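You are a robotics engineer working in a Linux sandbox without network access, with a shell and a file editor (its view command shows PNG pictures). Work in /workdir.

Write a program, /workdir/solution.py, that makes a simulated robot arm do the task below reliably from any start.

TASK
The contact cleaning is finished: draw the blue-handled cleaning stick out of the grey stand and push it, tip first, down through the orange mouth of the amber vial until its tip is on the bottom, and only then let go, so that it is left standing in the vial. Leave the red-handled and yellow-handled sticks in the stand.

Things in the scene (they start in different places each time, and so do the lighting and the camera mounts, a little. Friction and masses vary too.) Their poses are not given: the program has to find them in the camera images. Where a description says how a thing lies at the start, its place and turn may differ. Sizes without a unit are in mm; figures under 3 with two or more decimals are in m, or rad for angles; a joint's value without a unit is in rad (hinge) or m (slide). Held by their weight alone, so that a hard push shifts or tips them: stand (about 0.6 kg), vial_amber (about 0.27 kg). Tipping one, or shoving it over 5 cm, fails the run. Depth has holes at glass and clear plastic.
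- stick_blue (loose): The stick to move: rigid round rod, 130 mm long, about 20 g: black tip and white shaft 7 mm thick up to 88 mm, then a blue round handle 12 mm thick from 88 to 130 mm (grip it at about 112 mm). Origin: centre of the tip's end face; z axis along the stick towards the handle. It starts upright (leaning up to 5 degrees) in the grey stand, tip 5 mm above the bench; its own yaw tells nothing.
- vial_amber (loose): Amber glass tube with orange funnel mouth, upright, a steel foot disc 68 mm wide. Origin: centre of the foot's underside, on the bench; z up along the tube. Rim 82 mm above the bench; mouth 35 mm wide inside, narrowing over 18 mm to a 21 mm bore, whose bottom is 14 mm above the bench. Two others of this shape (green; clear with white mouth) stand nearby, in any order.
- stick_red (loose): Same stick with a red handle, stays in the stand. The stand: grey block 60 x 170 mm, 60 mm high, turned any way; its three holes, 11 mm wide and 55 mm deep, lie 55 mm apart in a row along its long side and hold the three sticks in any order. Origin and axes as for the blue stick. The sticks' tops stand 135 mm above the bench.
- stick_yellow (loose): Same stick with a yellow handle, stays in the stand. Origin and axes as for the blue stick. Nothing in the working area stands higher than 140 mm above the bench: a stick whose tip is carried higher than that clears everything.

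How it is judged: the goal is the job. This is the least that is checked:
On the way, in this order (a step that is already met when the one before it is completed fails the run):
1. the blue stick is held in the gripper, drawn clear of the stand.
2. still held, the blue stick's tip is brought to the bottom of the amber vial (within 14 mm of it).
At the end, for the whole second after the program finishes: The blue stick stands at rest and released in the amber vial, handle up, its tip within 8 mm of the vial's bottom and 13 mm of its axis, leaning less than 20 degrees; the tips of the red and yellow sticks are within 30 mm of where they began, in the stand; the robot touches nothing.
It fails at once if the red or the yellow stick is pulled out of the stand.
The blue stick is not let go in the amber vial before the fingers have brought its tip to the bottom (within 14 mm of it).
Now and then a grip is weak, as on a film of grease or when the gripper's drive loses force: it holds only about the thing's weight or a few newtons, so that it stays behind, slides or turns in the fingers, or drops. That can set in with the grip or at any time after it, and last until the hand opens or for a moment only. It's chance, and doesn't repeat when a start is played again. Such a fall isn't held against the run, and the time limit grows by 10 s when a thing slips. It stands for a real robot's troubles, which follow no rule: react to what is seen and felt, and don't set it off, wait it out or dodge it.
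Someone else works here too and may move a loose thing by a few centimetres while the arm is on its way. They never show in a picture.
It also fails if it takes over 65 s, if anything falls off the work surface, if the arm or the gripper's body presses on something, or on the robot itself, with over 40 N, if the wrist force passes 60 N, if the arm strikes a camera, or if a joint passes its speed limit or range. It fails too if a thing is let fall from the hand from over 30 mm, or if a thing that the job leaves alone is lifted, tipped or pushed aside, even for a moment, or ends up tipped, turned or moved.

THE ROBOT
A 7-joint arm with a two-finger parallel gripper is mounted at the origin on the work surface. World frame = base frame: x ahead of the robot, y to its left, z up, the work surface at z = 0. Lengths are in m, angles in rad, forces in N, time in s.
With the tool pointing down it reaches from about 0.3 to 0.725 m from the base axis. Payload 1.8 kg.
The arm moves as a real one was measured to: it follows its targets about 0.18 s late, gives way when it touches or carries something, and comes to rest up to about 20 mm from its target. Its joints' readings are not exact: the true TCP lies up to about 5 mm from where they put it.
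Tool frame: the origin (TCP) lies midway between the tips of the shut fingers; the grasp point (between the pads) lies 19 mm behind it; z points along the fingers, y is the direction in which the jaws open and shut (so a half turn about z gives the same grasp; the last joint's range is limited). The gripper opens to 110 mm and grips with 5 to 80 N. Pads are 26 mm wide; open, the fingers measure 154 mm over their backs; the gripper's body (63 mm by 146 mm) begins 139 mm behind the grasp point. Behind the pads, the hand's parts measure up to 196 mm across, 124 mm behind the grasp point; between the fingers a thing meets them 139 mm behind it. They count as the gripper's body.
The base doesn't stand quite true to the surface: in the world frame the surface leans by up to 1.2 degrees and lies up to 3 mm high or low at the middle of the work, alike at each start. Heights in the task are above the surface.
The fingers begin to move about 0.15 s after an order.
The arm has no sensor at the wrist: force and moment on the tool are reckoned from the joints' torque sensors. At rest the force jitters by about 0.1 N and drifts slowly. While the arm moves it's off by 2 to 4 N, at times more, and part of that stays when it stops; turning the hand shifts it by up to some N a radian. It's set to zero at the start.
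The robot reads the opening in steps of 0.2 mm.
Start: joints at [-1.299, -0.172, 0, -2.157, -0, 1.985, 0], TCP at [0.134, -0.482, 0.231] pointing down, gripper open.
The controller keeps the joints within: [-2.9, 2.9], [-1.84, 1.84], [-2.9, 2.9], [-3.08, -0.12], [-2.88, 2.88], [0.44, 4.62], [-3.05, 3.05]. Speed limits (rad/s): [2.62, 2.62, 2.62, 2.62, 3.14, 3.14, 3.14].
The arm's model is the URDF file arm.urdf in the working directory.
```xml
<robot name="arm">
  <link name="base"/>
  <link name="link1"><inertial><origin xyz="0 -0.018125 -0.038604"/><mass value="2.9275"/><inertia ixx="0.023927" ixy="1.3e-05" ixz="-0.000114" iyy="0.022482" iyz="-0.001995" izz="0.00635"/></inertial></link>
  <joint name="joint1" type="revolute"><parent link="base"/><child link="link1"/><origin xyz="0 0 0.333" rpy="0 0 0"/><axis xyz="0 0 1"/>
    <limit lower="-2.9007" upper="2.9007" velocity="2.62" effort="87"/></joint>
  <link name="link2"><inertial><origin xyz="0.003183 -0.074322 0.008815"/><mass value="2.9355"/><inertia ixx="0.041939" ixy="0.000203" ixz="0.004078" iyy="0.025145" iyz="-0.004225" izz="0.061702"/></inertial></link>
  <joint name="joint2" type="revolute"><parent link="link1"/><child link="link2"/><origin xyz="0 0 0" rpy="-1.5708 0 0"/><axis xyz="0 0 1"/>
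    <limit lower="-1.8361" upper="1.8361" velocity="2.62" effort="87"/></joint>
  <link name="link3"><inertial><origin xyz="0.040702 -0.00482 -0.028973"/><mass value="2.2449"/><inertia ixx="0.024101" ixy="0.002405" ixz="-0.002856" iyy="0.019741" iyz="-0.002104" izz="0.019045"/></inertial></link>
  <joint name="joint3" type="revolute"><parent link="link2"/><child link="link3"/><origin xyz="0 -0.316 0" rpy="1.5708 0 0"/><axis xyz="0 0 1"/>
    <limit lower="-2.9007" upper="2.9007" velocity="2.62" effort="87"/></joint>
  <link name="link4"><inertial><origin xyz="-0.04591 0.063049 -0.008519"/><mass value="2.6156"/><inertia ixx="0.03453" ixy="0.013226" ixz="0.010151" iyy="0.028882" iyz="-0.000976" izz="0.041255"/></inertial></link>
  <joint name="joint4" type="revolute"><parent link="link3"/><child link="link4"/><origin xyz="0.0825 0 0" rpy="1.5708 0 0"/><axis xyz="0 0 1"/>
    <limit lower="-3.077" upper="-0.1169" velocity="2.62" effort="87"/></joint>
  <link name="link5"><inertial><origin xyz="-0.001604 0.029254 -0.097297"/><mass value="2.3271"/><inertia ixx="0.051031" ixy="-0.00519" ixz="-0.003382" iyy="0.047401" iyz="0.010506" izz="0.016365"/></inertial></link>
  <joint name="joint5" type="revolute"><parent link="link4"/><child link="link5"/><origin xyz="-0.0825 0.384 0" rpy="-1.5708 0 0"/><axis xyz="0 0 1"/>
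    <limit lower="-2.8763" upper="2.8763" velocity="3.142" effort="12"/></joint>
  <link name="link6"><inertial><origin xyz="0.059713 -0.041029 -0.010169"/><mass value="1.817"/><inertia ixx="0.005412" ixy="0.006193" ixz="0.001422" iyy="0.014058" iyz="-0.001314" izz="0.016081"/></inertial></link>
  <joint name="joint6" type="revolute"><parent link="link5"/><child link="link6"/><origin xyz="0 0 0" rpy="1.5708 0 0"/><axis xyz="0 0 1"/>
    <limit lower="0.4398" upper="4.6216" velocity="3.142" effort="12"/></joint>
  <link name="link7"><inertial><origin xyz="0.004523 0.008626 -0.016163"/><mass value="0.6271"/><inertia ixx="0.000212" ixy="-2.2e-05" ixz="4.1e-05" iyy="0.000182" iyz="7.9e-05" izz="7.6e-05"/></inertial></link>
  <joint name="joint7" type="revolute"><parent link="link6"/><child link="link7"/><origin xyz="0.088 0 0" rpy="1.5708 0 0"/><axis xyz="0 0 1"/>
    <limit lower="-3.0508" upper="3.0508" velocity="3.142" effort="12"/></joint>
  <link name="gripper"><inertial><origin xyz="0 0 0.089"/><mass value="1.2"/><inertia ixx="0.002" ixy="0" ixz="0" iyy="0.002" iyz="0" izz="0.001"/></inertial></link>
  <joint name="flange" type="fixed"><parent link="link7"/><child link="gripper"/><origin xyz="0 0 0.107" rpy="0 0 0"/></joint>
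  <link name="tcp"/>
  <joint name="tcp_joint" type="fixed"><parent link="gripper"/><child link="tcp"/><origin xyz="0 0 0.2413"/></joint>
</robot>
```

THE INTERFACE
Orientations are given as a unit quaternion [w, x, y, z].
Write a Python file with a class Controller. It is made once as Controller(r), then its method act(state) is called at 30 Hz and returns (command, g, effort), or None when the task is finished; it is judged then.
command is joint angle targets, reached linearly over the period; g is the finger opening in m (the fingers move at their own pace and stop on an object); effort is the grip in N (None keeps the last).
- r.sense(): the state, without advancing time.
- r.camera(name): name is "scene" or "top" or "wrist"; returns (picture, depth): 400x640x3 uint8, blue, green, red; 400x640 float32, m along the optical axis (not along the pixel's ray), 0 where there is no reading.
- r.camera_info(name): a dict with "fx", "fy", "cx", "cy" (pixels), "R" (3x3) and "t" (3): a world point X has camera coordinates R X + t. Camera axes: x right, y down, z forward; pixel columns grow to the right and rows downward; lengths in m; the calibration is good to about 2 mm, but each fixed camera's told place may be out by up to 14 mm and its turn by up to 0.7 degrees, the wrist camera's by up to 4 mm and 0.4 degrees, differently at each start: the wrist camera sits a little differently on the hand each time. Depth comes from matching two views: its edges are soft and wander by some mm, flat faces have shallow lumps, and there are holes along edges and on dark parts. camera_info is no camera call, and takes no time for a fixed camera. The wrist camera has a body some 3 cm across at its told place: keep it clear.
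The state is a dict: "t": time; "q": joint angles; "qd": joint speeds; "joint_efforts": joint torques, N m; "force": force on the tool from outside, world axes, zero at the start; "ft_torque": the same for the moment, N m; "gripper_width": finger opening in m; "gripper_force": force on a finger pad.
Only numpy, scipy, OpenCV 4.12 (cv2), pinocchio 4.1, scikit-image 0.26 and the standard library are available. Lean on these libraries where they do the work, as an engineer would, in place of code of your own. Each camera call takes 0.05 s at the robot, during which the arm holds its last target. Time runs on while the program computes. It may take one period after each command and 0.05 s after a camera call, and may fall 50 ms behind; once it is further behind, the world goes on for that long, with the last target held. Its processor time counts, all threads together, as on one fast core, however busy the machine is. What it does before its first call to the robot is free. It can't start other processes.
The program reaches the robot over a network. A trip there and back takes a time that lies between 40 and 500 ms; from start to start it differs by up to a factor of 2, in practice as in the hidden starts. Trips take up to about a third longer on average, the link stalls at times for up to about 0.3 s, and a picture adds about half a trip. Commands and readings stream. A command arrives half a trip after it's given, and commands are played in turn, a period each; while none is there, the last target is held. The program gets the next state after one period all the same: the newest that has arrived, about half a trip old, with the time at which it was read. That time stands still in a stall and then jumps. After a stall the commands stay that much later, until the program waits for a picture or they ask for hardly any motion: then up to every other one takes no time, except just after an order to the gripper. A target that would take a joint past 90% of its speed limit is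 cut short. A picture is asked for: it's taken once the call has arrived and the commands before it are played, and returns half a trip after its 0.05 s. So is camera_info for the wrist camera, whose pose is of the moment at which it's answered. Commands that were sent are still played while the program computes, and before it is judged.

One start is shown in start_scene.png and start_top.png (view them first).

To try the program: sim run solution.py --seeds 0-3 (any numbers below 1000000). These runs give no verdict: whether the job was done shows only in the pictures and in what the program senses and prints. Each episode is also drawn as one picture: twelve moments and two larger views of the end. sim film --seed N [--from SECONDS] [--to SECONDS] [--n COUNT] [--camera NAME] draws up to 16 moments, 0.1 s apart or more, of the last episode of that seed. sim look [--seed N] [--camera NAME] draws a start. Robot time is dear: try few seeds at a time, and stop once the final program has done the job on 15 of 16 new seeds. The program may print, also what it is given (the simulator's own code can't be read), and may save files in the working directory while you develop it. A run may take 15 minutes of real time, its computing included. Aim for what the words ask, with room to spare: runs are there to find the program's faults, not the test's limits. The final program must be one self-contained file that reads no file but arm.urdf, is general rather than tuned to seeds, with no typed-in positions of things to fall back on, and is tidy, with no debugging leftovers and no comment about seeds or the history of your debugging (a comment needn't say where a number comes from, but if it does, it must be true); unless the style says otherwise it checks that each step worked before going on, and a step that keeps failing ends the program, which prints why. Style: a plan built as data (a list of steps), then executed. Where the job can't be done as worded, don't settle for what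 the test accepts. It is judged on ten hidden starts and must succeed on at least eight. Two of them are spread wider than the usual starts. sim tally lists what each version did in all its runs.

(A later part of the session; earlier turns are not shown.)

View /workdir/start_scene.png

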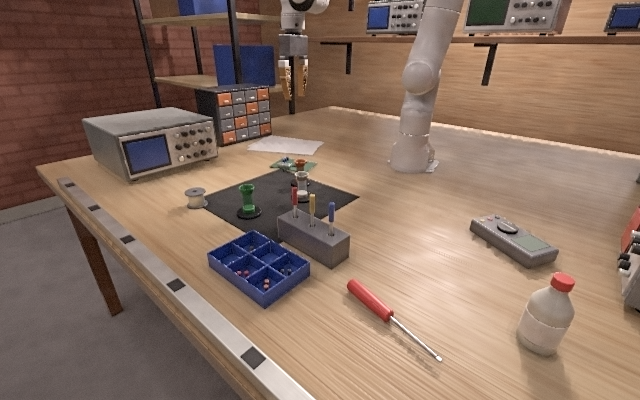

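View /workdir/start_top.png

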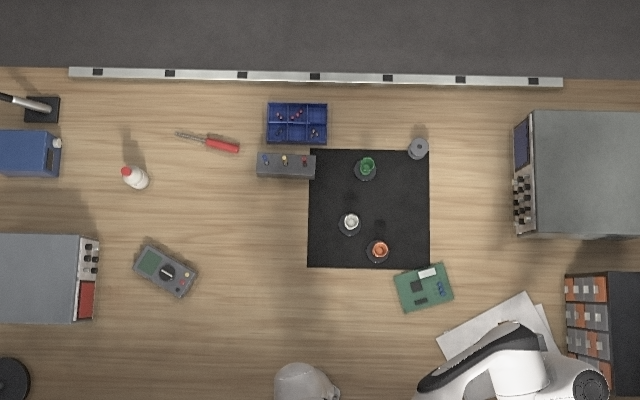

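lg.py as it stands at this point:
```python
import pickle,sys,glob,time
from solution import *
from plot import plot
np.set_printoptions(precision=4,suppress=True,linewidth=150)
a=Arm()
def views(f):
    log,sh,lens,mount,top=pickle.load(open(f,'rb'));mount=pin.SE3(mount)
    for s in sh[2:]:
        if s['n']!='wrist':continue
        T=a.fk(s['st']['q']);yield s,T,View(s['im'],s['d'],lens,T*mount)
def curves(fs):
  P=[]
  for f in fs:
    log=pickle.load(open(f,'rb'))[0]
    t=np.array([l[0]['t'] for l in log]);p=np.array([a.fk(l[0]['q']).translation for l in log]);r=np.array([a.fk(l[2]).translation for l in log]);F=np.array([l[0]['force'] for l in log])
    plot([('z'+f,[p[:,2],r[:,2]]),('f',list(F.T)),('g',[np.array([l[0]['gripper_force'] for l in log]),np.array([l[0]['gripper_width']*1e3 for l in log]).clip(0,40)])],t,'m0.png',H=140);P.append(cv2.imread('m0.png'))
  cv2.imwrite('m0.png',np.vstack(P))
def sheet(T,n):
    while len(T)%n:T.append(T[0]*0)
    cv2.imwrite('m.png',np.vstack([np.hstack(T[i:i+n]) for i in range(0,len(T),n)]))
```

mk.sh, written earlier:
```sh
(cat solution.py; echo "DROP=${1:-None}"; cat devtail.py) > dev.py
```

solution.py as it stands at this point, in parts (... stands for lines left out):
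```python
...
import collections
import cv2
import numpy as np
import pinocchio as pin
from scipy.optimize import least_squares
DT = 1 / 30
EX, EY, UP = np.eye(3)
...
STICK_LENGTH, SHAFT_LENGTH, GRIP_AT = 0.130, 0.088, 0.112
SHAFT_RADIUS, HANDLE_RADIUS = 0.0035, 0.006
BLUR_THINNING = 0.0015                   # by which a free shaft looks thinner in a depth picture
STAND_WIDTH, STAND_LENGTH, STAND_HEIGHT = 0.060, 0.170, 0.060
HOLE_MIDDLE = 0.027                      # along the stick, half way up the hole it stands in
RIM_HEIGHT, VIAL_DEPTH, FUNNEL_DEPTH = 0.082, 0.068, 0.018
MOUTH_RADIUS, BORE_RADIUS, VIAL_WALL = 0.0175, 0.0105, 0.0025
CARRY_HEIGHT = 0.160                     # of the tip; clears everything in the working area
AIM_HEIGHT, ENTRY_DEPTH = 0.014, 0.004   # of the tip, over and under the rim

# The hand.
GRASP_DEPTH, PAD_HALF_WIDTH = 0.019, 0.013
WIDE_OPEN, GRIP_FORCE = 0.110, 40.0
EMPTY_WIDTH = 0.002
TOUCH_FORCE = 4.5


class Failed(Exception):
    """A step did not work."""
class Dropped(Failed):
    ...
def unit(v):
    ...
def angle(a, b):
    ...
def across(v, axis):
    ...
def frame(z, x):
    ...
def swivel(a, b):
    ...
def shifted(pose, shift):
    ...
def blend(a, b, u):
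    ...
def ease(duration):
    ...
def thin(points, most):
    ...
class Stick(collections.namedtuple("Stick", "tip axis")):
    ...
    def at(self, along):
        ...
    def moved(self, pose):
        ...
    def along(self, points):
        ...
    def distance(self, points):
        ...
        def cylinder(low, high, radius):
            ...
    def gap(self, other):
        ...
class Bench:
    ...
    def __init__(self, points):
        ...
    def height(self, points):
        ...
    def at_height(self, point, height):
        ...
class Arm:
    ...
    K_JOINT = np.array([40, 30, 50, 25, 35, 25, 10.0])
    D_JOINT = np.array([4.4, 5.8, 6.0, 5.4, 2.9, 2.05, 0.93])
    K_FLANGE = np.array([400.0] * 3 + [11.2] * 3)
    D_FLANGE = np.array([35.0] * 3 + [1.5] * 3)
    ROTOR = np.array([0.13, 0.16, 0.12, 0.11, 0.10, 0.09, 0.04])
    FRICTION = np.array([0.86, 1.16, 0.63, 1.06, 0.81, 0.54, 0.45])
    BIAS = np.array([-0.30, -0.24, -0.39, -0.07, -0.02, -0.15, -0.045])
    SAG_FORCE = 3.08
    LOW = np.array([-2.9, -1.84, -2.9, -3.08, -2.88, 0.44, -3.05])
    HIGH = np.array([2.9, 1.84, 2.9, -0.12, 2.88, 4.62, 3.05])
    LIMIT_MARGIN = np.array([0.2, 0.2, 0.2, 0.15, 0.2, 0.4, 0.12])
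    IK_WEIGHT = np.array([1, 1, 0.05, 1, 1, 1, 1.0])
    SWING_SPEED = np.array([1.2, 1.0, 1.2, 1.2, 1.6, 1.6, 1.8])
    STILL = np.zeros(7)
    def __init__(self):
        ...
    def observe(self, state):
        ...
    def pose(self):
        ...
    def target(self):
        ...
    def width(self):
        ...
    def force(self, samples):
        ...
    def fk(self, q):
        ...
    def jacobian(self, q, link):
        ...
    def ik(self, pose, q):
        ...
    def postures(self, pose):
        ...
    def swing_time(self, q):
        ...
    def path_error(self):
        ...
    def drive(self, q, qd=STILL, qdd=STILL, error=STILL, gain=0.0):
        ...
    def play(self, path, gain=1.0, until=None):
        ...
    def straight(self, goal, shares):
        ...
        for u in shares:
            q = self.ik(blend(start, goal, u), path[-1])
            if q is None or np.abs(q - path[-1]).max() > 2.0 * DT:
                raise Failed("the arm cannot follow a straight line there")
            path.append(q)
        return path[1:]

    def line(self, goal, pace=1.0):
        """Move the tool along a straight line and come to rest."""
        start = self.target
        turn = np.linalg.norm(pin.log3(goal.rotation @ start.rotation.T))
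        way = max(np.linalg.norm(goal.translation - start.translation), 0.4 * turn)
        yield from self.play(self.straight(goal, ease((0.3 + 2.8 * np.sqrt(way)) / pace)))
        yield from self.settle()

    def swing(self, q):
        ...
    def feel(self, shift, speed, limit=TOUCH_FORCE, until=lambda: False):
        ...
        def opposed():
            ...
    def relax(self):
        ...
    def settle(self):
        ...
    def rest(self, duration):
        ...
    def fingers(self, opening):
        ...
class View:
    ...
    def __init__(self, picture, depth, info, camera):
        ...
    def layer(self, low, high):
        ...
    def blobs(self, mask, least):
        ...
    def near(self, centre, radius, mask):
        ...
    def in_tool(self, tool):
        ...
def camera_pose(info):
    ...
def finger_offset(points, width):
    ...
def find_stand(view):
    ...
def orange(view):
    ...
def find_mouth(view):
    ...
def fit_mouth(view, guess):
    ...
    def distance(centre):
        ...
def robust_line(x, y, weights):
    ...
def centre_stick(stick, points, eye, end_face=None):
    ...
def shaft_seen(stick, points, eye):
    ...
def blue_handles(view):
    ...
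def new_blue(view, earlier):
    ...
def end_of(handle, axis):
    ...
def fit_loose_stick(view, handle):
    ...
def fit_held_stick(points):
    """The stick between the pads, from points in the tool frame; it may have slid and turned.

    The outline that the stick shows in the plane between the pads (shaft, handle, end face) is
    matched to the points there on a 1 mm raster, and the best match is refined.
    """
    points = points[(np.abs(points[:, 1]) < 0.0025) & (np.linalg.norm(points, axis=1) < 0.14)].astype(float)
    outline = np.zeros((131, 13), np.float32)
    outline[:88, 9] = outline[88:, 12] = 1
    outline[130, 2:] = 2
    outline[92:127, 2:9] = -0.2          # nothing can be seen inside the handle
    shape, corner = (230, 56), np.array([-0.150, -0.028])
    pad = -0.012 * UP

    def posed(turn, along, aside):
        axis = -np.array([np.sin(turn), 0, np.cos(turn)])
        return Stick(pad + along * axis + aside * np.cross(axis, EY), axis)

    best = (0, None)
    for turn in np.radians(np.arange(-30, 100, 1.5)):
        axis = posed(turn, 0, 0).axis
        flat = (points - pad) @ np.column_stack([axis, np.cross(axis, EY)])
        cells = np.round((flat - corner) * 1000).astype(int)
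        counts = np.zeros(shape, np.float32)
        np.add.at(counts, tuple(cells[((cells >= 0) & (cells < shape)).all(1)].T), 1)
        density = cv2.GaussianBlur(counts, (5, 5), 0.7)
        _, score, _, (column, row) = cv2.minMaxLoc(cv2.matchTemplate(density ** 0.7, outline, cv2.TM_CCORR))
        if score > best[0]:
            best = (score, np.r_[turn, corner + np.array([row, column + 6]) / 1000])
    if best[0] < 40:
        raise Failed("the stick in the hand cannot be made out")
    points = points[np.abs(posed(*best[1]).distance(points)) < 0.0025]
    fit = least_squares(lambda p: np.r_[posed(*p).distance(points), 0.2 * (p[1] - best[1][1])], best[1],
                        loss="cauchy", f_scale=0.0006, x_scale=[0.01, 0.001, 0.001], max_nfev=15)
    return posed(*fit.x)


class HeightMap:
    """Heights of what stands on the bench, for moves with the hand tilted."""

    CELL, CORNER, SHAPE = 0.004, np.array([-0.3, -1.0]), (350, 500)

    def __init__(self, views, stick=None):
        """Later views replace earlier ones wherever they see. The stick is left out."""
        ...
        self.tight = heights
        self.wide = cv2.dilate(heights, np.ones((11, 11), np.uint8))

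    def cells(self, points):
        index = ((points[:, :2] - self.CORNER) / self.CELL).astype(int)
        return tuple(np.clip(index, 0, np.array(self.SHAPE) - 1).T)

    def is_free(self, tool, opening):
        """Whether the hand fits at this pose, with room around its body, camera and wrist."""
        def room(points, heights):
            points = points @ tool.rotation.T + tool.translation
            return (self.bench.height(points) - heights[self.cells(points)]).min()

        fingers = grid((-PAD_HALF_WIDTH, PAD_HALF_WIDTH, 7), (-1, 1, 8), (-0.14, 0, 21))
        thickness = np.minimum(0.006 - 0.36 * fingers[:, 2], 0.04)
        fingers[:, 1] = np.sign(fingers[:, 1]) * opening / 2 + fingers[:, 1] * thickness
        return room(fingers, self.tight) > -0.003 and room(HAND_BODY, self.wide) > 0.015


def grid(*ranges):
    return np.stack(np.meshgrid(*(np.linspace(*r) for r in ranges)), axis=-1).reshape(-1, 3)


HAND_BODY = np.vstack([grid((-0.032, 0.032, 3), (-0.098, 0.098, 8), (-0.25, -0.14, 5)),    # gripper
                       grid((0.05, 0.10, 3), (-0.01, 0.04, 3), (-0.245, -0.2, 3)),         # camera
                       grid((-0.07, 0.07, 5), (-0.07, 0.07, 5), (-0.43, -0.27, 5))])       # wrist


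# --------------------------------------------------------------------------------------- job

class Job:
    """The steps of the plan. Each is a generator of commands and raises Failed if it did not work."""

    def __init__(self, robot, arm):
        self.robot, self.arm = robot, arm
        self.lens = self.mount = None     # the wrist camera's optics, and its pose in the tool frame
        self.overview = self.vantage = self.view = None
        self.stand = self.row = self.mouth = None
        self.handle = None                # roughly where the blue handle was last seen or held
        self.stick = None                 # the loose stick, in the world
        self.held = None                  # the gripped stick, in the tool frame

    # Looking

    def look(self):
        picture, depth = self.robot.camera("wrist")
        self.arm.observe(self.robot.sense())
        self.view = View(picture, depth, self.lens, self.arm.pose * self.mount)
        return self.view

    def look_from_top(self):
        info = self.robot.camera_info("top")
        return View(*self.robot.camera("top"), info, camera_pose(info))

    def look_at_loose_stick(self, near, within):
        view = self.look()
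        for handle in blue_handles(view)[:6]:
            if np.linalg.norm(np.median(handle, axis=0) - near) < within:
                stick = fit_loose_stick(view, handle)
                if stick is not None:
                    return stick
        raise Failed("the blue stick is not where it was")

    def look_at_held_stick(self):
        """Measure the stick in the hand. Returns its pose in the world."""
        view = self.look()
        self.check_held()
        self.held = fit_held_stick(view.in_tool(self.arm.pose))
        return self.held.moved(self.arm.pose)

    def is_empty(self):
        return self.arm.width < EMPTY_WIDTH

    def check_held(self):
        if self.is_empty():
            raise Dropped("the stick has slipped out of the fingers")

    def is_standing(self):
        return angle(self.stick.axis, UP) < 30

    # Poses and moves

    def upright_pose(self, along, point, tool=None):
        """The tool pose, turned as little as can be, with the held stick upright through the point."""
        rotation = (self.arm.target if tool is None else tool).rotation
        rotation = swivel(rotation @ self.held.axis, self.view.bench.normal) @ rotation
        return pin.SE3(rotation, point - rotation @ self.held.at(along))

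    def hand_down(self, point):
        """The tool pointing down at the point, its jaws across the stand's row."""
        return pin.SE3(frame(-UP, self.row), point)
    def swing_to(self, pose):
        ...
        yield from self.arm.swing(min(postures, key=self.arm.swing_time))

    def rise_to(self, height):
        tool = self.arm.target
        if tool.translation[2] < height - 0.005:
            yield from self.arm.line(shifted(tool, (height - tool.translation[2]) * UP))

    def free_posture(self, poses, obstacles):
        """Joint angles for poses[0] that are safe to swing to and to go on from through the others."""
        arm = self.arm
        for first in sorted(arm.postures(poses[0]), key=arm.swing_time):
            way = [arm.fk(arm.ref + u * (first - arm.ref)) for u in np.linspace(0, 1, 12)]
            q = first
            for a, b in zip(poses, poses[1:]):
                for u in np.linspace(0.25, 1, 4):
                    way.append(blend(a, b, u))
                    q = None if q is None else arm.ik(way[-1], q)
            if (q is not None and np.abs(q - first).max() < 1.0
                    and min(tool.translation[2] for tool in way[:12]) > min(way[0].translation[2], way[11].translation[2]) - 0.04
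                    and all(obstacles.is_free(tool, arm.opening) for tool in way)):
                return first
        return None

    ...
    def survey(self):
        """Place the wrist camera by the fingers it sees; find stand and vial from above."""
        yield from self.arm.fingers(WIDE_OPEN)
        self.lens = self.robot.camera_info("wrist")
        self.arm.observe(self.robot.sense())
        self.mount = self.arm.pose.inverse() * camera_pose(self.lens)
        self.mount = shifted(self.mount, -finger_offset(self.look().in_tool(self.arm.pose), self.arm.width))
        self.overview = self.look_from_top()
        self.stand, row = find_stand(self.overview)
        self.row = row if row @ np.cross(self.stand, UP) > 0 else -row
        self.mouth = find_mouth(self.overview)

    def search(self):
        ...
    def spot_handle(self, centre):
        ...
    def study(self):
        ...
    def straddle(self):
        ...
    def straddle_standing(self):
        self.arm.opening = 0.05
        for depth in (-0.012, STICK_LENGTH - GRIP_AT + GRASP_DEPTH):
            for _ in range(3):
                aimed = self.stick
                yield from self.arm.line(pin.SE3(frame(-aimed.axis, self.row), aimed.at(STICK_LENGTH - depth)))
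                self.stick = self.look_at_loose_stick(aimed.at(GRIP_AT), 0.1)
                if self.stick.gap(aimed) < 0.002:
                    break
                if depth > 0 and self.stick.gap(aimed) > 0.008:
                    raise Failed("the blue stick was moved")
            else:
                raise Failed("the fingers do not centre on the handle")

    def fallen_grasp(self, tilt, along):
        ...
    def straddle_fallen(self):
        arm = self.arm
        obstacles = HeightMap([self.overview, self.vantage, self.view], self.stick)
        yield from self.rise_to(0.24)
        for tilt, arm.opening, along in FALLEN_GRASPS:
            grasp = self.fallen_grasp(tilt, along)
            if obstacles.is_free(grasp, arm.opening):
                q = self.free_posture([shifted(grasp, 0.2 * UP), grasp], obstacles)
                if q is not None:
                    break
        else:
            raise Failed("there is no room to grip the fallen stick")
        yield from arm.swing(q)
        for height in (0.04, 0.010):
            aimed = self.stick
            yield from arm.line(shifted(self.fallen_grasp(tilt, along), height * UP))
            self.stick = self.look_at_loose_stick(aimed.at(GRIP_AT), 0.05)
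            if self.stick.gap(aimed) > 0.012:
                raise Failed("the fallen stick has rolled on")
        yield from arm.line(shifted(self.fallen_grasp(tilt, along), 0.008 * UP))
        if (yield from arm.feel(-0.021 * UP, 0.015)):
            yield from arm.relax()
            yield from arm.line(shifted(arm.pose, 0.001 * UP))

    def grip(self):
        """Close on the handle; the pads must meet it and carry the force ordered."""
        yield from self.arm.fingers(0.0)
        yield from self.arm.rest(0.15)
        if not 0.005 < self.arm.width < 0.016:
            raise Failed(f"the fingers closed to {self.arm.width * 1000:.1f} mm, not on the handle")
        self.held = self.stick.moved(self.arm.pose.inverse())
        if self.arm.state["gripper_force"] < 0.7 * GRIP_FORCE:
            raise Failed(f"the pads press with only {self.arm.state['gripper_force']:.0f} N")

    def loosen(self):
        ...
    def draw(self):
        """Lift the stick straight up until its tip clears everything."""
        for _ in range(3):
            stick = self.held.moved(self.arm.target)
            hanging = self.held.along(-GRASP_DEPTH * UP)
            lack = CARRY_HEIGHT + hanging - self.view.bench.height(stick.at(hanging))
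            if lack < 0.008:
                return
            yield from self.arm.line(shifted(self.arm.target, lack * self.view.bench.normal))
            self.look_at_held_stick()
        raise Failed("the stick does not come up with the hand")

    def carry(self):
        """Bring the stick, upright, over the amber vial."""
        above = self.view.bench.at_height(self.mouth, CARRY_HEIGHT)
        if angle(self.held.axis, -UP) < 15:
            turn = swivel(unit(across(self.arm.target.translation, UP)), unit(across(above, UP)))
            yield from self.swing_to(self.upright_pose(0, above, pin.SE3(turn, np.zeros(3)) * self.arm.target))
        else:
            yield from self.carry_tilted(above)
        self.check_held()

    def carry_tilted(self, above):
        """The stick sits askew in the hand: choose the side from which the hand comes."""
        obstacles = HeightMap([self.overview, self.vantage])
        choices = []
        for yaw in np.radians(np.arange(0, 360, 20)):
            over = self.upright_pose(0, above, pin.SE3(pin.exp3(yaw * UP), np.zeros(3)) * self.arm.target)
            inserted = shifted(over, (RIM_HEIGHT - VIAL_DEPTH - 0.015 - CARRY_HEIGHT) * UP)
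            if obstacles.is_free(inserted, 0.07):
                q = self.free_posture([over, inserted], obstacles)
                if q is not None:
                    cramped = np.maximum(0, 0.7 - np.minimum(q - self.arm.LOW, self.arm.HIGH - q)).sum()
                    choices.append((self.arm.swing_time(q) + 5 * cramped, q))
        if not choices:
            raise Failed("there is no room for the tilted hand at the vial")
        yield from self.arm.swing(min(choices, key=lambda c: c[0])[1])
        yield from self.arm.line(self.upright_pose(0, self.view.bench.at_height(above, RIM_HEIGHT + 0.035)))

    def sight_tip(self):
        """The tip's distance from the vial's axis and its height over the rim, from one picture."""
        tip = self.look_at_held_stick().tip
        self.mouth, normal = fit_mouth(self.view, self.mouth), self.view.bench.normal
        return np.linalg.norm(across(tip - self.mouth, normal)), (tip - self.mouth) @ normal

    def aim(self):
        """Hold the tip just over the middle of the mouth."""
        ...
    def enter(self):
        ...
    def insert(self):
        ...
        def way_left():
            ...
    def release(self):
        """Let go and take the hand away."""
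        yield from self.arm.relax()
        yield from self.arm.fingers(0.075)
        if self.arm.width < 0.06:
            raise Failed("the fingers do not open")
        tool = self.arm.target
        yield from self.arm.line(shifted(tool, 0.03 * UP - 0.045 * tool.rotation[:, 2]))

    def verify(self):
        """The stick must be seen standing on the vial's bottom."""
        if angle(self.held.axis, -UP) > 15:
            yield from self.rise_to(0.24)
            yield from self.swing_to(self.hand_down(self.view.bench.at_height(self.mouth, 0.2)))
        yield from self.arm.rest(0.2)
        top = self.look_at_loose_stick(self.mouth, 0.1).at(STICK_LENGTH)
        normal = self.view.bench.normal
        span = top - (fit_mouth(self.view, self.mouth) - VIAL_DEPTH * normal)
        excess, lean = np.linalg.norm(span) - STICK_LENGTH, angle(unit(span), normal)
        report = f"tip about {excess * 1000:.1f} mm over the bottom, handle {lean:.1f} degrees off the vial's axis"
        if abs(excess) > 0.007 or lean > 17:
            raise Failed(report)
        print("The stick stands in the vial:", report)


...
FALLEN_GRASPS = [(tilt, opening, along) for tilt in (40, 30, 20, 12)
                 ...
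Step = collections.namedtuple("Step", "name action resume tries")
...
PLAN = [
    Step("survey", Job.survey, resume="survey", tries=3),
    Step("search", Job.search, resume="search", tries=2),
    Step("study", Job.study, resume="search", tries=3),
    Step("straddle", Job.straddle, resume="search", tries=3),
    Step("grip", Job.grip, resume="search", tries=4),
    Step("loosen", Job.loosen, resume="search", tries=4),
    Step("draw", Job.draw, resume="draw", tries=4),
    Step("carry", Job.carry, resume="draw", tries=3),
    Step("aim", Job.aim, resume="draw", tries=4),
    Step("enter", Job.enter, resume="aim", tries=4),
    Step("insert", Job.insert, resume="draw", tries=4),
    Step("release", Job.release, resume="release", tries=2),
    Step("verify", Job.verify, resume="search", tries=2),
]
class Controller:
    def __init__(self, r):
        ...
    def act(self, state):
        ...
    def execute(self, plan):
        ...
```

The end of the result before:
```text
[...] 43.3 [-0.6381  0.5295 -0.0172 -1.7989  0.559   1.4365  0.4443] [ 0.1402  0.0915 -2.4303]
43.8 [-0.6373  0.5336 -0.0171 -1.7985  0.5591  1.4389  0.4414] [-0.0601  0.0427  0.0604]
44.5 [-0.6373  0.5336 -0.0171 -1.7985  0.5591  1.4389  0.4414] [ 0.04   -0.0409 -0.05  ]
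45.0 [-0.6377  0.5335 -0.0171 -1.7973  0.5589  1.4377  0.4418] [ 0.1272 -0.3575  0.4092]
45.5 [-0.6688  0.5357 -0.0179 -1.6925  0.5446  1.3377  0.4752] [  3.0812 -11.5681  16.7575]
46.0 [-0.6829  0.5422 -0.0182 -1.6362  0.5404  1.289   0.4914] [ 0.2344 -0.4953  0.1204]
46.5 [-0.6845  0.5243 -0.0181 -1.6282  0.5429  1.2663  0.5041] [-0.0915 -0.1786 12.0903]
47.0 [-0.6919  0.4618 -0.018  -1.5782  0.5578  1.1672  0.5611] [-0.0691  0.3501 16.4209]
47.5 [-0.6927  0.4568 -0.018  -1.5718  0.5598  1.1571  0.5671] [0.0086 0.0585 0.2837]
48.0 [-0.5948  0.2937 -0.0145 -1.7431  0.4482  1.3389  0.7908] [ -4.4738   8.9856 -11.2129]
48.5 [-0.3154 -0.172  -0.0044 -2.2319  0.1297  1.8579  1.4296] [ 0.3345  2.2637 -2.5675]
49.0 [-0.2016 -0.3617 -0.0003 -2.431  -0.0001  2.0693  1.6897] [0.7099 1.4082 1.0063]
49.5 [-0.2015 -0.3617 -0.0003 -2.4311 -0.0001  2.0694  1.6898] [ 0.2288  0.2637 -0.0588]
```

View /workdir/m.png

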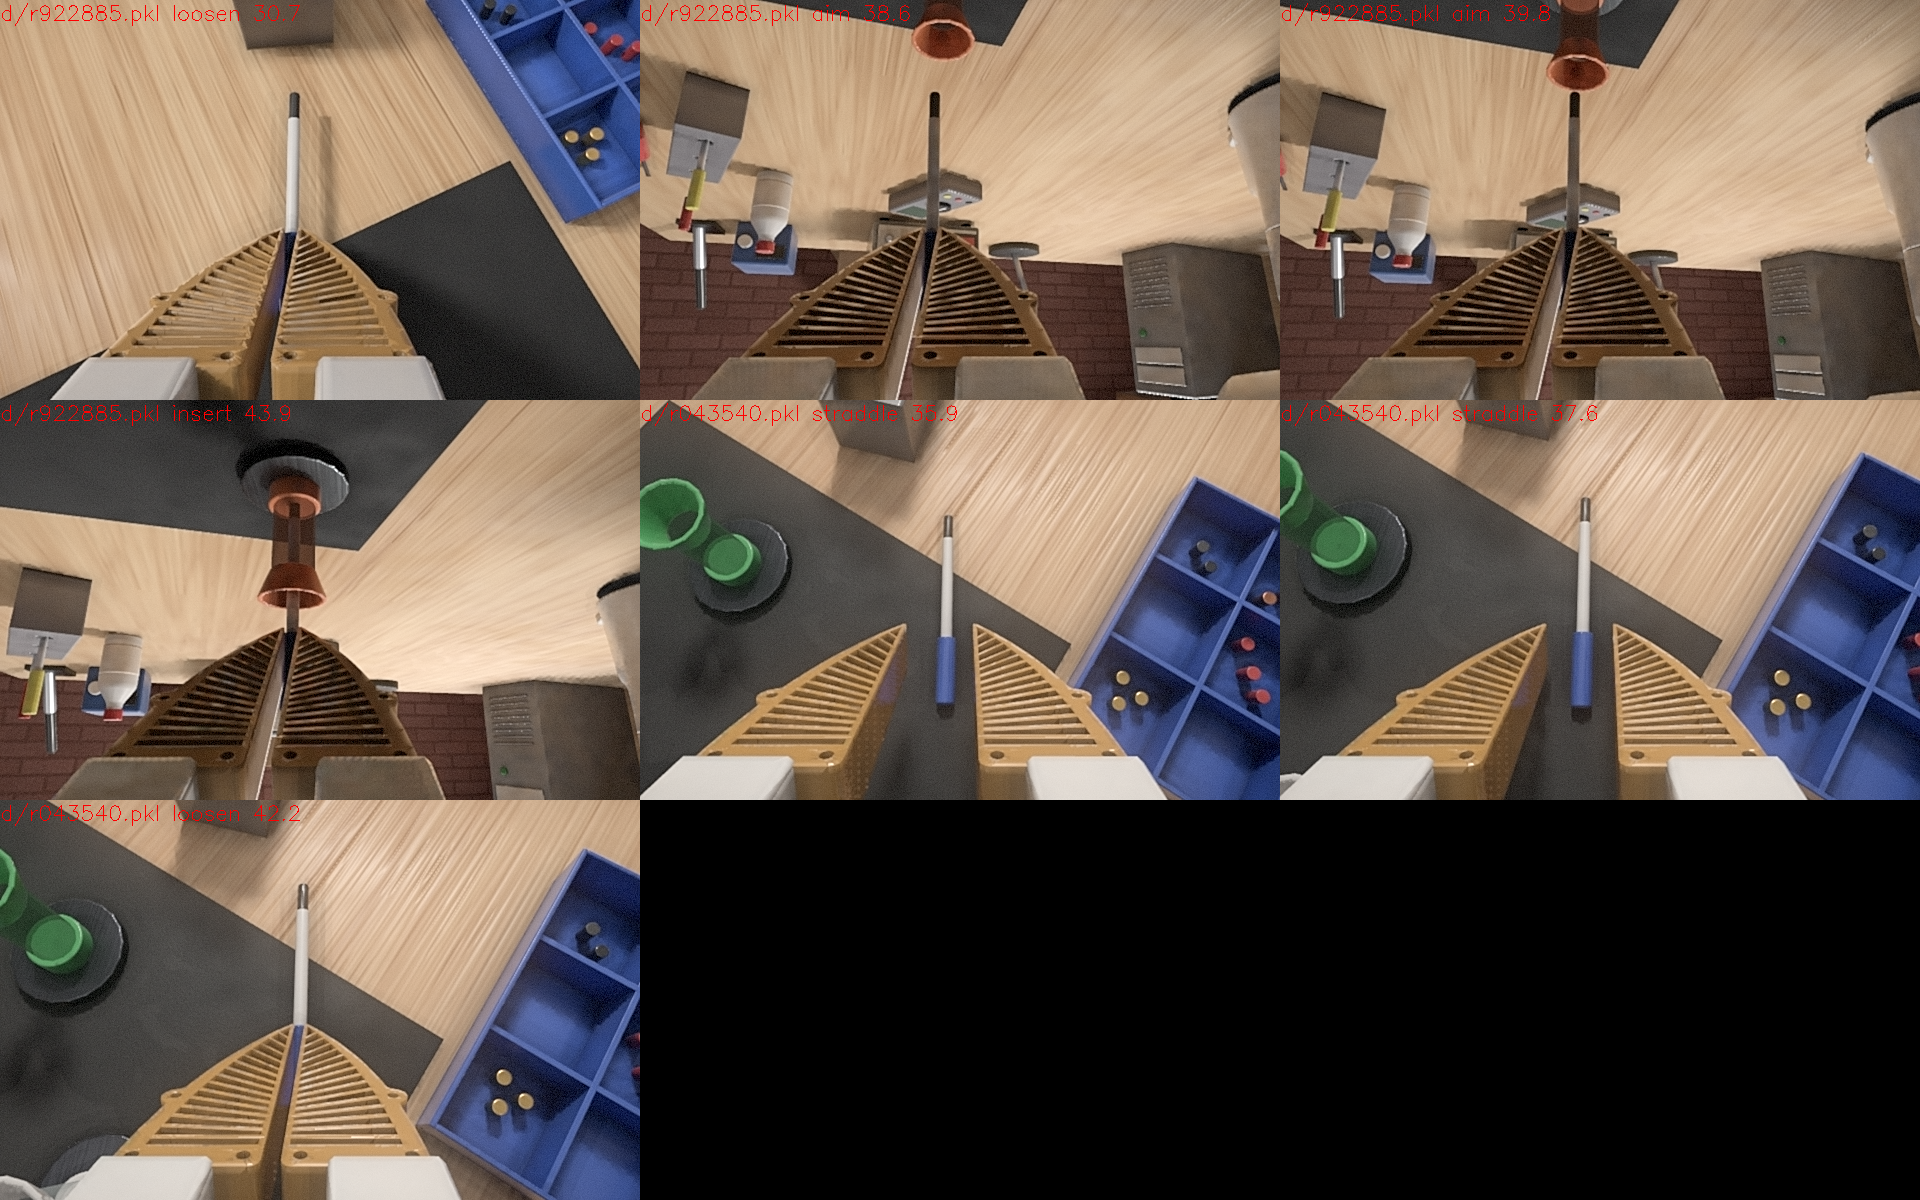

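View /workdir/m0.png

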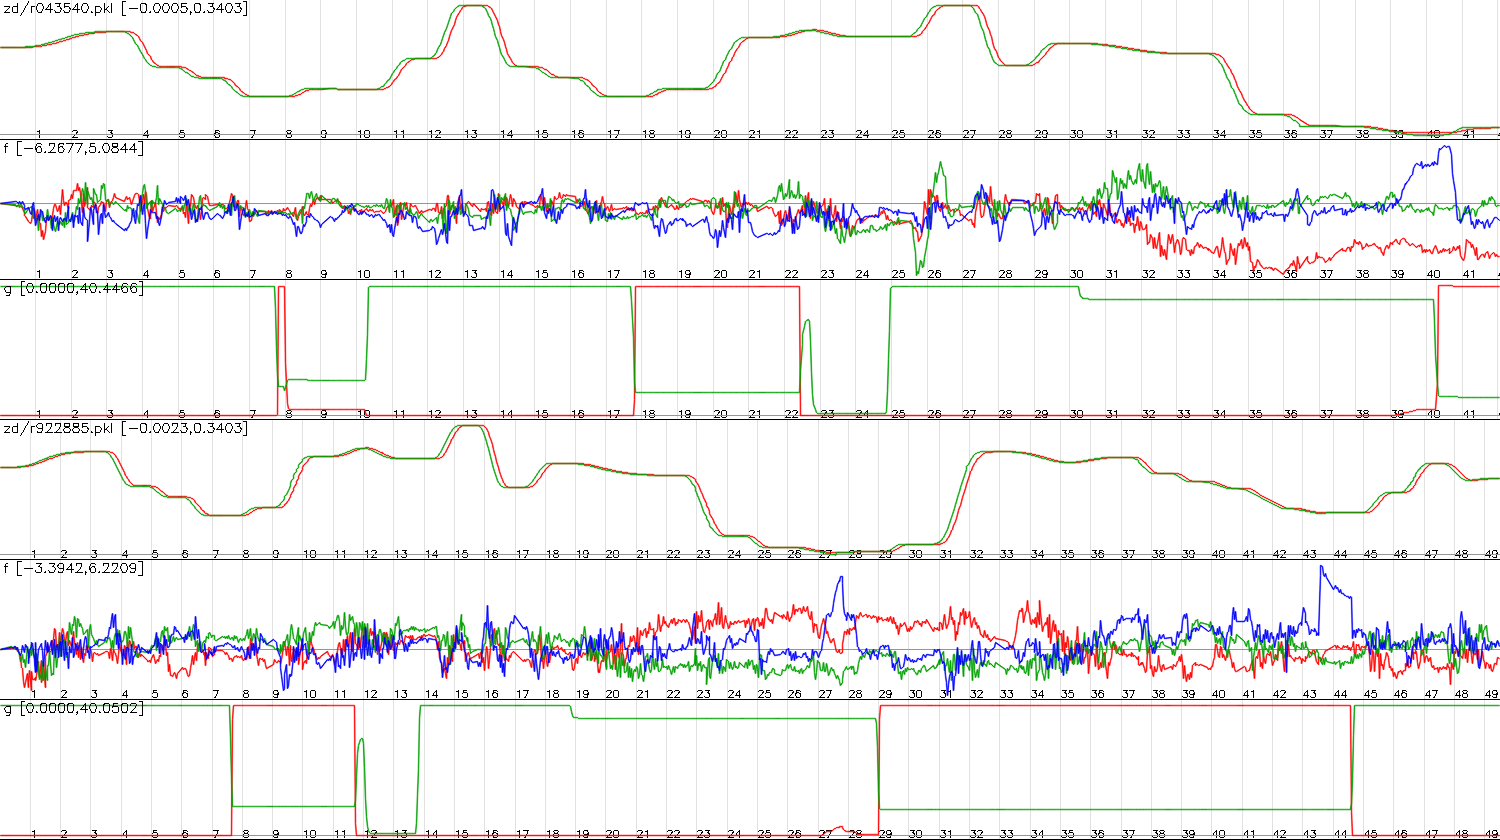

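```bash
cd /workdir; python3 - <<'E'
s=open('solution.py').read()
def rep(a,b):
    global s
    assert s.count(a)==1,(s.count(a),a)
    s=s.replace(a,b)
rep("np.arange(-30, 100, 1.5)","np.arange(-45, 100, 1.5)")
rep("        self.row = row if row @ np.cross(self.stand, UP) > 0 else -row\n",
"        roomy = np.cross(self.stand, UP) + self.stand      # keeps the last joint well within its range\n        self.row = row if row @ roomy > 0 else -row\n")
a=s.index('    def is_free(');b=s.index('# ----',a)
s=s[:a]+'''    def room(self, points, tool, heights):
        points = points @ tool.rotation.T + tool.translation
        return (self.bench.height(points) - heights[self.cells(points)]).min()

    def clears(self, points, tool):
        """Whether these points of the tool frame pass over everything with room to spare."""
        return self.room(points, tool, self.wide) > 0.015

    def fits(self, tool, opening):
        """Whether the hand fits at this pose; only the fingers may come close to things."""
        fingers = FINGERS.copy()
        thickness = np.minimum(0.006 - 0.36 * fingers[:, 2], 0.04)
        fingers[:, 1] = np.sign(fingers[:, 1]) * opening / 2 + fingers[:, 1] * thickness
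        return self.room(fingers, tool, self.tight) > -0.003 and self.clears(HAND_BODY, tool)


'''+s[b:]
rep('''class HeightMap:''','''def grid(*ranges):
    return np.stack(np.meshgrid(*(np.linspace(*r) for r in ranges)), axis=-1).reshape(-1, 3)


# Points that fill the hand, in the tool frame. The fingers' y is a share of their thickness.
FINGERS = grid((-PAD_HALF_WIDTH, PAD_HALF_WIDTH, 7), (-1, 1, 8), (-0.14, 0, 21))
HAND_BODY = np.vstack([grid((-0.032, 0.032, 3), (-0.098, 0.098, 8), (-0.25, -0.14, 5)),    # gripper
                       grid((0.05, 0.10, 3), (-0.01, 0.04, 3), (-0.245, -0.2, 3)),         # camera
                       grid((-0.07, 0.07, 5), (-0.07, 0.07, 5), (-0.43, -0.27, 5))])       # wrist


class HeightMap:''')
rep('"""Heights of what stands on the bench, for moves with the hand tilted."""','"""Heights of what stands on the bench, for choosing poses at which the hand has room."""')
a=s.index('    def free_posture(');b=s.index('    # Steps')
s=s[:a]+'''    def free_posture(self, high, low, obstacles, load=HAND_BODY[:1]):
        """Joint angles for pose `high` that are safe to swing to, and to go down from to `low`."""
        arm = self.arm
        descent = [blend(high, low, u) for u in np.linspace(0.2, 1, 5)]
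        if not all(obstacles.fits(tool, arm.opening) for tool in descent[::-1]):
            return None
        for first in sorted(arm.postures(high), key=arm.swing_time):
            last = arm.ik(low, first)
            swing = (arm.fk(arm.ref + u * (first - arm.ref)) for u in np.linspace(0, 1, 15))
            carried = np.vstack([HAND_BODY, np.zeros(3), *load])
            if last is not None and np.abs(last - first).max() < 1 and all(obstacles.clears(carried, t) for t in swing):
                return first
        return None

'''.replace("load=HAND_BODY[:1]","load=()")+s[b:]
rep('''        self.arm.opening = 0.05
        for depth in (-0.012, STICK_LENGTH - GRIP_AT + GRASP_DEPTH):
            for _ in range(3):
                aimed = self.stick
                yield from self.arm.line(pin.SE3(frame(-aimed.axis, self.row), aimed.at(STICK_LENGTH - depth)))
''','''        self.arm.opening = 0.05
        obstacles = HeightMap([self.view], self.stick)
        for yaw in np.radians([0, -30, 30, -60, 60, -90]):
            heading = pin.exp3(-yaw * UP) @ self.row
            grasp = pin.SE3(frame(-self.stick.axis, heading), self.stick.at(GRIP_AT - GRASP_DEPTH))
            if obstacles.fits(grasp, self.arm.opening):
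                break
        else:
            raise Failed("there is no room for the fingers beside the handle")
        for depth in (-0.012, STICK_LENGTH - GRIP_AT + GRASP_DEPTH):
            for _ in range(3):
                aimed = self.stick
                yield from self.arm.line(pin.SE3(frame(-aimed.axis, heading), aimed.at(STICK_LENGTH - depth)))
'''.replace("-yaw","yaw").replace("[0, -30, 30, -60, 60, -90]","[0, 30, -30, 60, 90, 120]"))
rep('''            if obstacles.is_free(grasp, arm.opening):
                q = self.free_posture([shifted(grasp, 0.2 * UP), grasp], obstacles)
                if q is not None:
                    break
''','''            over = pin.SE3(grasp.rotation, self.view.bench.at_height(grasp.translation, CARRY_HEIGHT + 0.035))
            q = self.free_posture(over, grasp, obstacles)
            if q is not None:
                break
''')
rep('''        if (yield from arm.feel(-0.021 * UP, 0.015)):
            yield from arm.relax()
            yield from arm.line(shifted(arm.pose, 0.001 * UP))
''','''        yield from arm.feel(-0.021 * UP, 0.015)
        yield from arm.relax()
        yield from arm.line(shifted(arm.pose, 0.0007 * UP))
''')
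rep('''            hanging = self.held.along(-GRASP_DEPTH * UP)
            lack = CARRY_HEIGHT + hanging - self.view.bench.height(stick.at(hanging))
''','''            lack = CARRY_HEIGHT - min(self.view.bench.height(stick.at(along)) for along in (0, STICK_LENGTH))
''')
a=s.index('    def carry(');b=s.index('    def sight_tip')
s=s[:a]+'''    def carry(self):
        """Bring the stick, upright, over the amber vial."""
        if self.is_askew():
            yield from self.carry_askew()
        else:
            above = self.view.bench.at_height(self.mouth, CARRY_HEIGHT)
            turn = swivel(unit(across(self.arm.target.translation, UP)), unit(across(above, UP)))
            yield from self.swing_to(self.upright_pose(0, above, turn))
        self.check_held()

    def carry_askew(self):
        """The hand must be tilted to hold the stick upright: choose the side from which it comes."""
        arm, bench = self.arm, self.view.bench
        obstacles = HeightMap([self.overview, self.vantage])
        choices = []
        for yaw in np.radians(np.arange(0, 360, 20)):
            over, inserted = (self.upright_pose(0, bench.at_height(self.mouth, height), pin.exp3(yaw * UP))
                              for height in (CARRY_HEIGHT + 0.02, RIM_HEIGHT - VIAL_DEPTH - 0.005))
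            if obstacles.fits(inserted, RELEASE_OPENING):
                q = self.free_posture(over, inserted, obstacles, load=[self.held.tip, self.held.at(0.05)])
                if q is not None:
                    cramped = np.maximum(0, 0.8 - np.minimum(q - arm.LOW, arm.HIGH - q)).sum()
                    choices.append((arm.swing_time(q) + 5 * cramped, q))
        if not choices:
            raise Failed("there is no room for the tilted hand at the vial")
        yield from arm.swing(min(choices, key=lambda c: c[0])[1])
        self.look_at_held_stick()
        yield from arm.line(self.upright_pose(0, bench.at_height(self.mouth, RIM_HEIGHT + 0.025)))

'''+s[b:]
rep('''    def upright_pose(self, along, point, tool=None):
        """The tool pose, turned as little as can be, with the held stick upright through the point."""
        rotation = (self.arm.target if tool is None else tool).rotation
''','''    def upright_pose(self, along, point, turn=np.eye(3)):
        """The tool pose that holds the stick upright through the point, after an optional turn."""
        rotation = turn @ self.arm.target.rotation
''')
rep('''    # Poses and moves
''','''    def is_askew(self):
        return angle(self.held.axis, -UP) > 15

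    # Poses and moves
''')
rep("        if angle(self.held.axis, -UP) > 15:\n            yield from self.rise_to(0.24)","        if self.is_askew():\n            yield from self.rise_to(0.2)")
rep("WIDE_OPEN, GRIP_FORCE = 0.110, 40.0","WIDE_OPEN, RELEASE_OPENING = 0.110, 0.075\nGRIP_FORCE = 40.0")
rep("self.arm.fingers(0.075)","self.arm.fingers(RELEASE_OPENING)")
rep("if not 0.005 < self.arm.width < 0.016","if not 0.004 < self.arm.width < 0.016")
rep("    def line(self, goal, pace=1.0):","    def line(self, goal):")
rep("ease((0.3 + 2.8 * np.sqrt(way)) / pace)","ease(0.3 + 2.8 * np.sqrt(way))")
open('solution.py','w').write(s)
E
python3 - <<'E'
from lg import *
for r in(.28,.3,.35,.7,.725,.75,.77):
  for z in(.1,.26,.29):
    print(r,z,a.postures(pin.SE3(frame(-UP,-EY),np.array([r,0,z]))))
E
sh mk.sh "('draw',24,8,.014)"; sim run dev.py --seeds 11-13 | sed 's/array//g; s/ m \[.*//'
```

```text
0.28 0.1 []
0.28 0.26 [array([ 0.0002, -0.9159, -0.0002, -2.654 , -0.0002,  1.7381,  1.571 ])]
0.28 0.29 [array([ 0.0003, -0.9071, -0.0002, -2.573 , -0.0002,  1.6659,  1.571 ])]
0.3 0.1 []
0.3 0.26 [array([ 0.0002, -0.8419, -0.0002, -2.6159, -0.0001,  1.7741,  1.5709])]
0.3 0.29 [array([ 0.0002, -0.837 , -0.0002, -2.5368, -0.0001,  1.6998,  1.5709])]
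0.35 0.1 [array([-0.    , -0.4852,  0.    , -2.81  , -0.    ,  2.3247,  1.5708])]
0.35 0.26 [array([ 0.0001, -0.6648, -0.0001, -2.5091, -0.    ,  1.8443,  1.5708])]
0.35 0.29 [array([ 0.0001, -0.6672, -0.0001, -2.4343, -0.0001,  1.7671,  1.5708])]
0.7 0.1 [array([-0.0002,  0.5491,  0.0002, -1.5203, -0.0001,  2.0694,  1.5709])]
0.7 0.26 [array([-0.0002,  0.4869,  0.0002, -1.2072, -0.0001,  1.6942,  1.5709])]
0.7 0.29 [array([-0.0002,  0.506 ,  0.0002, -1.1001, -0.0001,  1.6061,  1.5708])]
0.725 0.1 [array([-0.0002,  0.6383,  0.0003, -1.3736, -0.0002,  2.0119,  1.5709])]
0.725 0.26 [array([-0.0002,  0.6145,  0.0003, -1.0025, -0.0002,  1.617 ,  1.5709])]
0.725 0.29 [array([-0.0001,  0.6597,  0.0003, -0.849 , -0.0002,  1.5087,  1.5709])]
0.75 0.1 [array([-0.0002,  0.741 ,  0.0003, -1.2003, -0.0002,  1.9413,  1.5709])]
0.75 0.26 []
0.75 0.29 []
0.77 0.1 [array([-0.0002,  0.842 ,  0.0003, -1.026 , -0.0003,  1.8681,  1.5709])]
0.77 0.26 []
0.77 0.29 []
seed 11: ran (35.73 s, 0.59 s of it while the program computed)
  peaks (forces smoothed over 0.04 s; joint_speed as a share of its limit): {'wrist_N': 5.88, 'joint_speed': 0.47}
  printed:
    0.3 survey w=110.2 gf=0 None
    3.9 search w=109.9 gf=0 None
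    5.4 study w=60.0 gf=0 (([0.4748, 0.2837, 0.0052]), ([-0.0092, -0.011 ,  0.9999]))
    8.0 straddle w=50.0 gf=0 (([0.4759, 0.2842, 0.005 ]), ([-0.0137, -0.0138,  0.9998]))
    8.6 grip w=7.8 gf=41 (([-0.0011, -0.0002,  0.0938]), ([ 0.0101, -0.004 , -0.9999]))
    9.7 loosen w=7.1 gf=40 (([-0.002 ,  0.    ,  0.0958]), ([ 0.0097, -0.    , -1.    ]))
    11.6 s, draw failed: the stick has slipped out of the fingers
    13.9 search w=109.9 gf=0 (([0.4759, 0.2842, 0.005 ]), ([-0.0137, -0.0138,  0.9998]))
    15.3 study w=60.0 gf=0 (([0.4738, 0.285 , 0.0052]), ([-0.0357, -0.0664,  0.9972]))
    18.2 straddle w=50.0 gf=0 (([0.4768, 0.2862, 0.0048]), ([-0.0535, -0.0761,  0.9957]))
    18.8 grip w=7.4 gf=40 (([ 0.0002, -0.0005,  0.0936]), ([-0.003 , -0.0023, -1.    ]))
    20.0 loosen w=7.4 gf=40 (([-0.0015,  0.    ,  0.0932]), ([ 0.0032, -0.    , -1.    ]))
    21.8 draw w=7.4 gf=40 (([-0.0008,  0.    ,  0.0932]), ([-0.0034, -0.    , -1.    ]))
    24.7 carry w=7.4 gf=40 (([-0.0008,  0.    ,  0.0932]), ([-0.0034, -0.    , -1.    ]))
    26.4 aim w=7.4 gf=40 (([-0.0009,  0.    ,  0.0932]), ([-0.0007, -0.    , -1.    ]))
    28.3 enter w=7.4 gf=40 (([-0.0006,  0.    ,  0.0932]), ([-0.0038, -0.    , -1.    ]))
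    31.6 insert w=7.4 gf=40 (([0.0004, 0.    , 0.0931]), ([-0.0151, -0.    , -0.9999]))
    34.0 release w=74.9 gf=0 (([0.4768, 0.2862, 0.0048]), ([-0.0535, -0.0761,  0.9957]))
    The stick stands in the vial: tip about -1.3 mm over the bottom, handle 0.2 degrees off the vial's axis
    34.3 verify w=74.9 gf=0 (([0.4768, 0.2862, 0.0048]), ([-0.0535, -0.0761,  0.9957]))
    Done after 34.3 s.
    d/r387600.pkl
seed 12: ran (35.91 s, 0.58 s of it while the program computed)
  peaks (forces smoothed over 0.04 s; joint_speed as a share of its limit): {'wrist_N': 6.09, 'joint_speed': 0.48}
  printed:
    0.3 survey w=110.2 gf=0 None
    3.9 search w=109.9 gf=0 None
    5.4 study w=60.0 gf=0 (([0.3974, 0.2016, 0.0071]), ([-0.0237, -0.0029,  0.9997]))
    8.0 straddle w=50.0 gf=0 (([0.3978, 0.2023, 0.0066]), ([-0.0246, -0.0115,  0.9996]))
    8.6 grip w=8.7 gf=40 (([ 0.0008, -0.0004,  0.094 ]), ([-0.0075,  0.0008, -1.    ]))
    9.8 loosen w=8.7 gf=40 (([0.002 , 0.    , 0.0937]), ([-0.0265, -0.    , -0.9996]))
    11.6 s, draw failed: the stick has slipped out of the fingers
    13.9 search w=109.9 gf=0 (([0.3978, 0.2023, 0.0066]), ([-0.0246, -0.0115,  0.9996]))
    15.4 study w=60.0 gf=0 (([0.3985, 0.2016, 0.0071]), ([-0.059 ,  0.0398,  0.9975]))
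    18.0 straddle w=50.0 gf=0 (([0.3982, 0.2006, 0.0068]), ([-0.06  ,  0.0488,  0.997 ]))
    18.5 grip w=8.7 gf=40 (([ 0.0015, -0.001 ,  0.0937]), ([-0.0106,  0.0037, -0.9999]))
    19.8 loosen w=8.7 gf=40 (([0.0013, 0.    , 0.0935]), ([-0.0166, -0.    , -0.9999]))
    21.6 draw w=8.7 gf=40 (([0.0015, 0.    , 0.0936]), ([-0.0178, -0.    , -0.9998]))
    25.4 carry w=8.7 gf=40 (([0.0015, 0.    , 0.0936]), ([-0.0178, -0.    , -0.9998]))
    27.1 aim w=8.7 gf=40 (([0.0009, 0.    , 0.0937]), ([-0.0146, -0.    , -0.9999]))
    28.4 enter w=8.7 gf=40 (([0.0015, 0.    , 0.0936]), ([-0.019 , -0.    , -0.9998]))
    31.7 insert w=8.7 gf=40 (([0.0022, 0.    , 0.0937]), ([-0.0251, -0.    , -0.9997]))
    34.1 release w=74.9 gf=0 (([0.3982, 0.2006, 0.0068]), ([-0.06  ,  0.0488,  0.997 ]))
    The stick stands in the vial: tip about -0.9 mm over the bottom, handle 0.3 degrees off the vial's axis
    34.5 verify w=74.9 gf=0 (([0.3982, 0.2006, 0.0068]), ([-0.06  ,  0.0488,  0.997 ]))
    Done after 34.5 s.
    d/r739897.pkl
seed 13: ran (37.38 s, 0.57 s of it while the program computed)
  peaks (forces smoothed over 0.04 s; joint_speed as a share of its limit): {'wrist_N': 5.56, 'joint_speed': 0.47}; upsets: ['vial_amber was moved 32 mm at 2.2 s']
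  printed:
    0.2 survey w=110.2 gf=0 None
    4.0 search w=109.9 gf=0 None
    5.4 study w=60.0 gf=0 (([0.4648, 0.2779, 0.0083]), ([-0.0096, -0.0235,  0.9997]))
    8.2 straddle w=50.0 gf=0 (([0.4662, 0.2838, 0.0073]), ([-0.0205, -0.081 ,  0.9965]))
    8.8 grip w=8.9 gf=40 (([-0.002 , -0.0022,  0.0943]), ([ 0.0189,  0.0211, -0.9996]))
    10.0 loosen w=8.9 gf=40 (([0.0037, 0.    , 0.0932]), ([-0.0597, -0.    , -0.9982]))
    11.8 s, draw failed: the stick has slipped out of the fingers
    14.1 search w=109.9 gf=0 (([0.4662, 0.2838, 0.0073]), ([-0.0205, -0.081 ,  0.9965]))
    15.6 study w=60.0 gf=0 (([0.4652, 0.2805, 0.0085]), ([-0.026 , -0.0375,  0.999 ]))
    20.4 straddle w=50.0 gf=0 (([0.4674, 0.2836, 0.0073]), ([-0.0216, -0.0674,  0.9975]))
    20.9 grip w=8.9 gf=40 (([ 0.0016, -0.0017,  0.093 ]), ([-0.0169,  0.0275, -0.9995]))
    22.7 loosen w=8.9 gf=40 (([0.0061, 0.    , 0.0918]), ([-0.0819, -0.    , -0.9966]))
    24.7 draw w=8.9 gf=40 (([0.0059, 0.    , 0.0916]), ([-0.0808, -0.    , -0.9967]))
    26.9 carry w=8.9 gf=40 (([0.0059, 0.    , 0.0916]), ([-0.0808, -0.    , -0.9967]))
    28.7 aim w=8.9 gf=40 (([0.0061, 0.    , 0.0918]), ([-0.0827, -0.    , -0.9966]))
    30.0 enter w=8.9 gf=40 (([0.0064, 0.    , 0.0916]), ([-0.0853, -0.    , -0.9964]))
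    33.3 insert w=8.9 gf=40 (([0.0065, 0.    , 0.0915]), ([-0.0837, -0.    , -0.9965]))
    35.6 release w=74.9 gf=0 (([0.4674, 0.2836, 0.0073]), ([-0.0216, -0.0674,  0.9975]))
    The stick stands in the vial: tip about -1.9 mm over the bottom, handle 0.7 degrees off the vial's axis
    36.0 verify w=74.9 gf=0 (([0.4674, 0.2836, 0.0073]), ([-0.0216, -0.0674,  0.9975]))
    Done after 36.0 s.
    d/r468243.pkl
seed 11 drawn, picture: /workdir/pics/film_18_11.png
seed 12 drawn, picture: /workdir/pics/film_18_12.png
seed 13 drawn, picture: /workdir/pics/film_18_13.png
3 run
```

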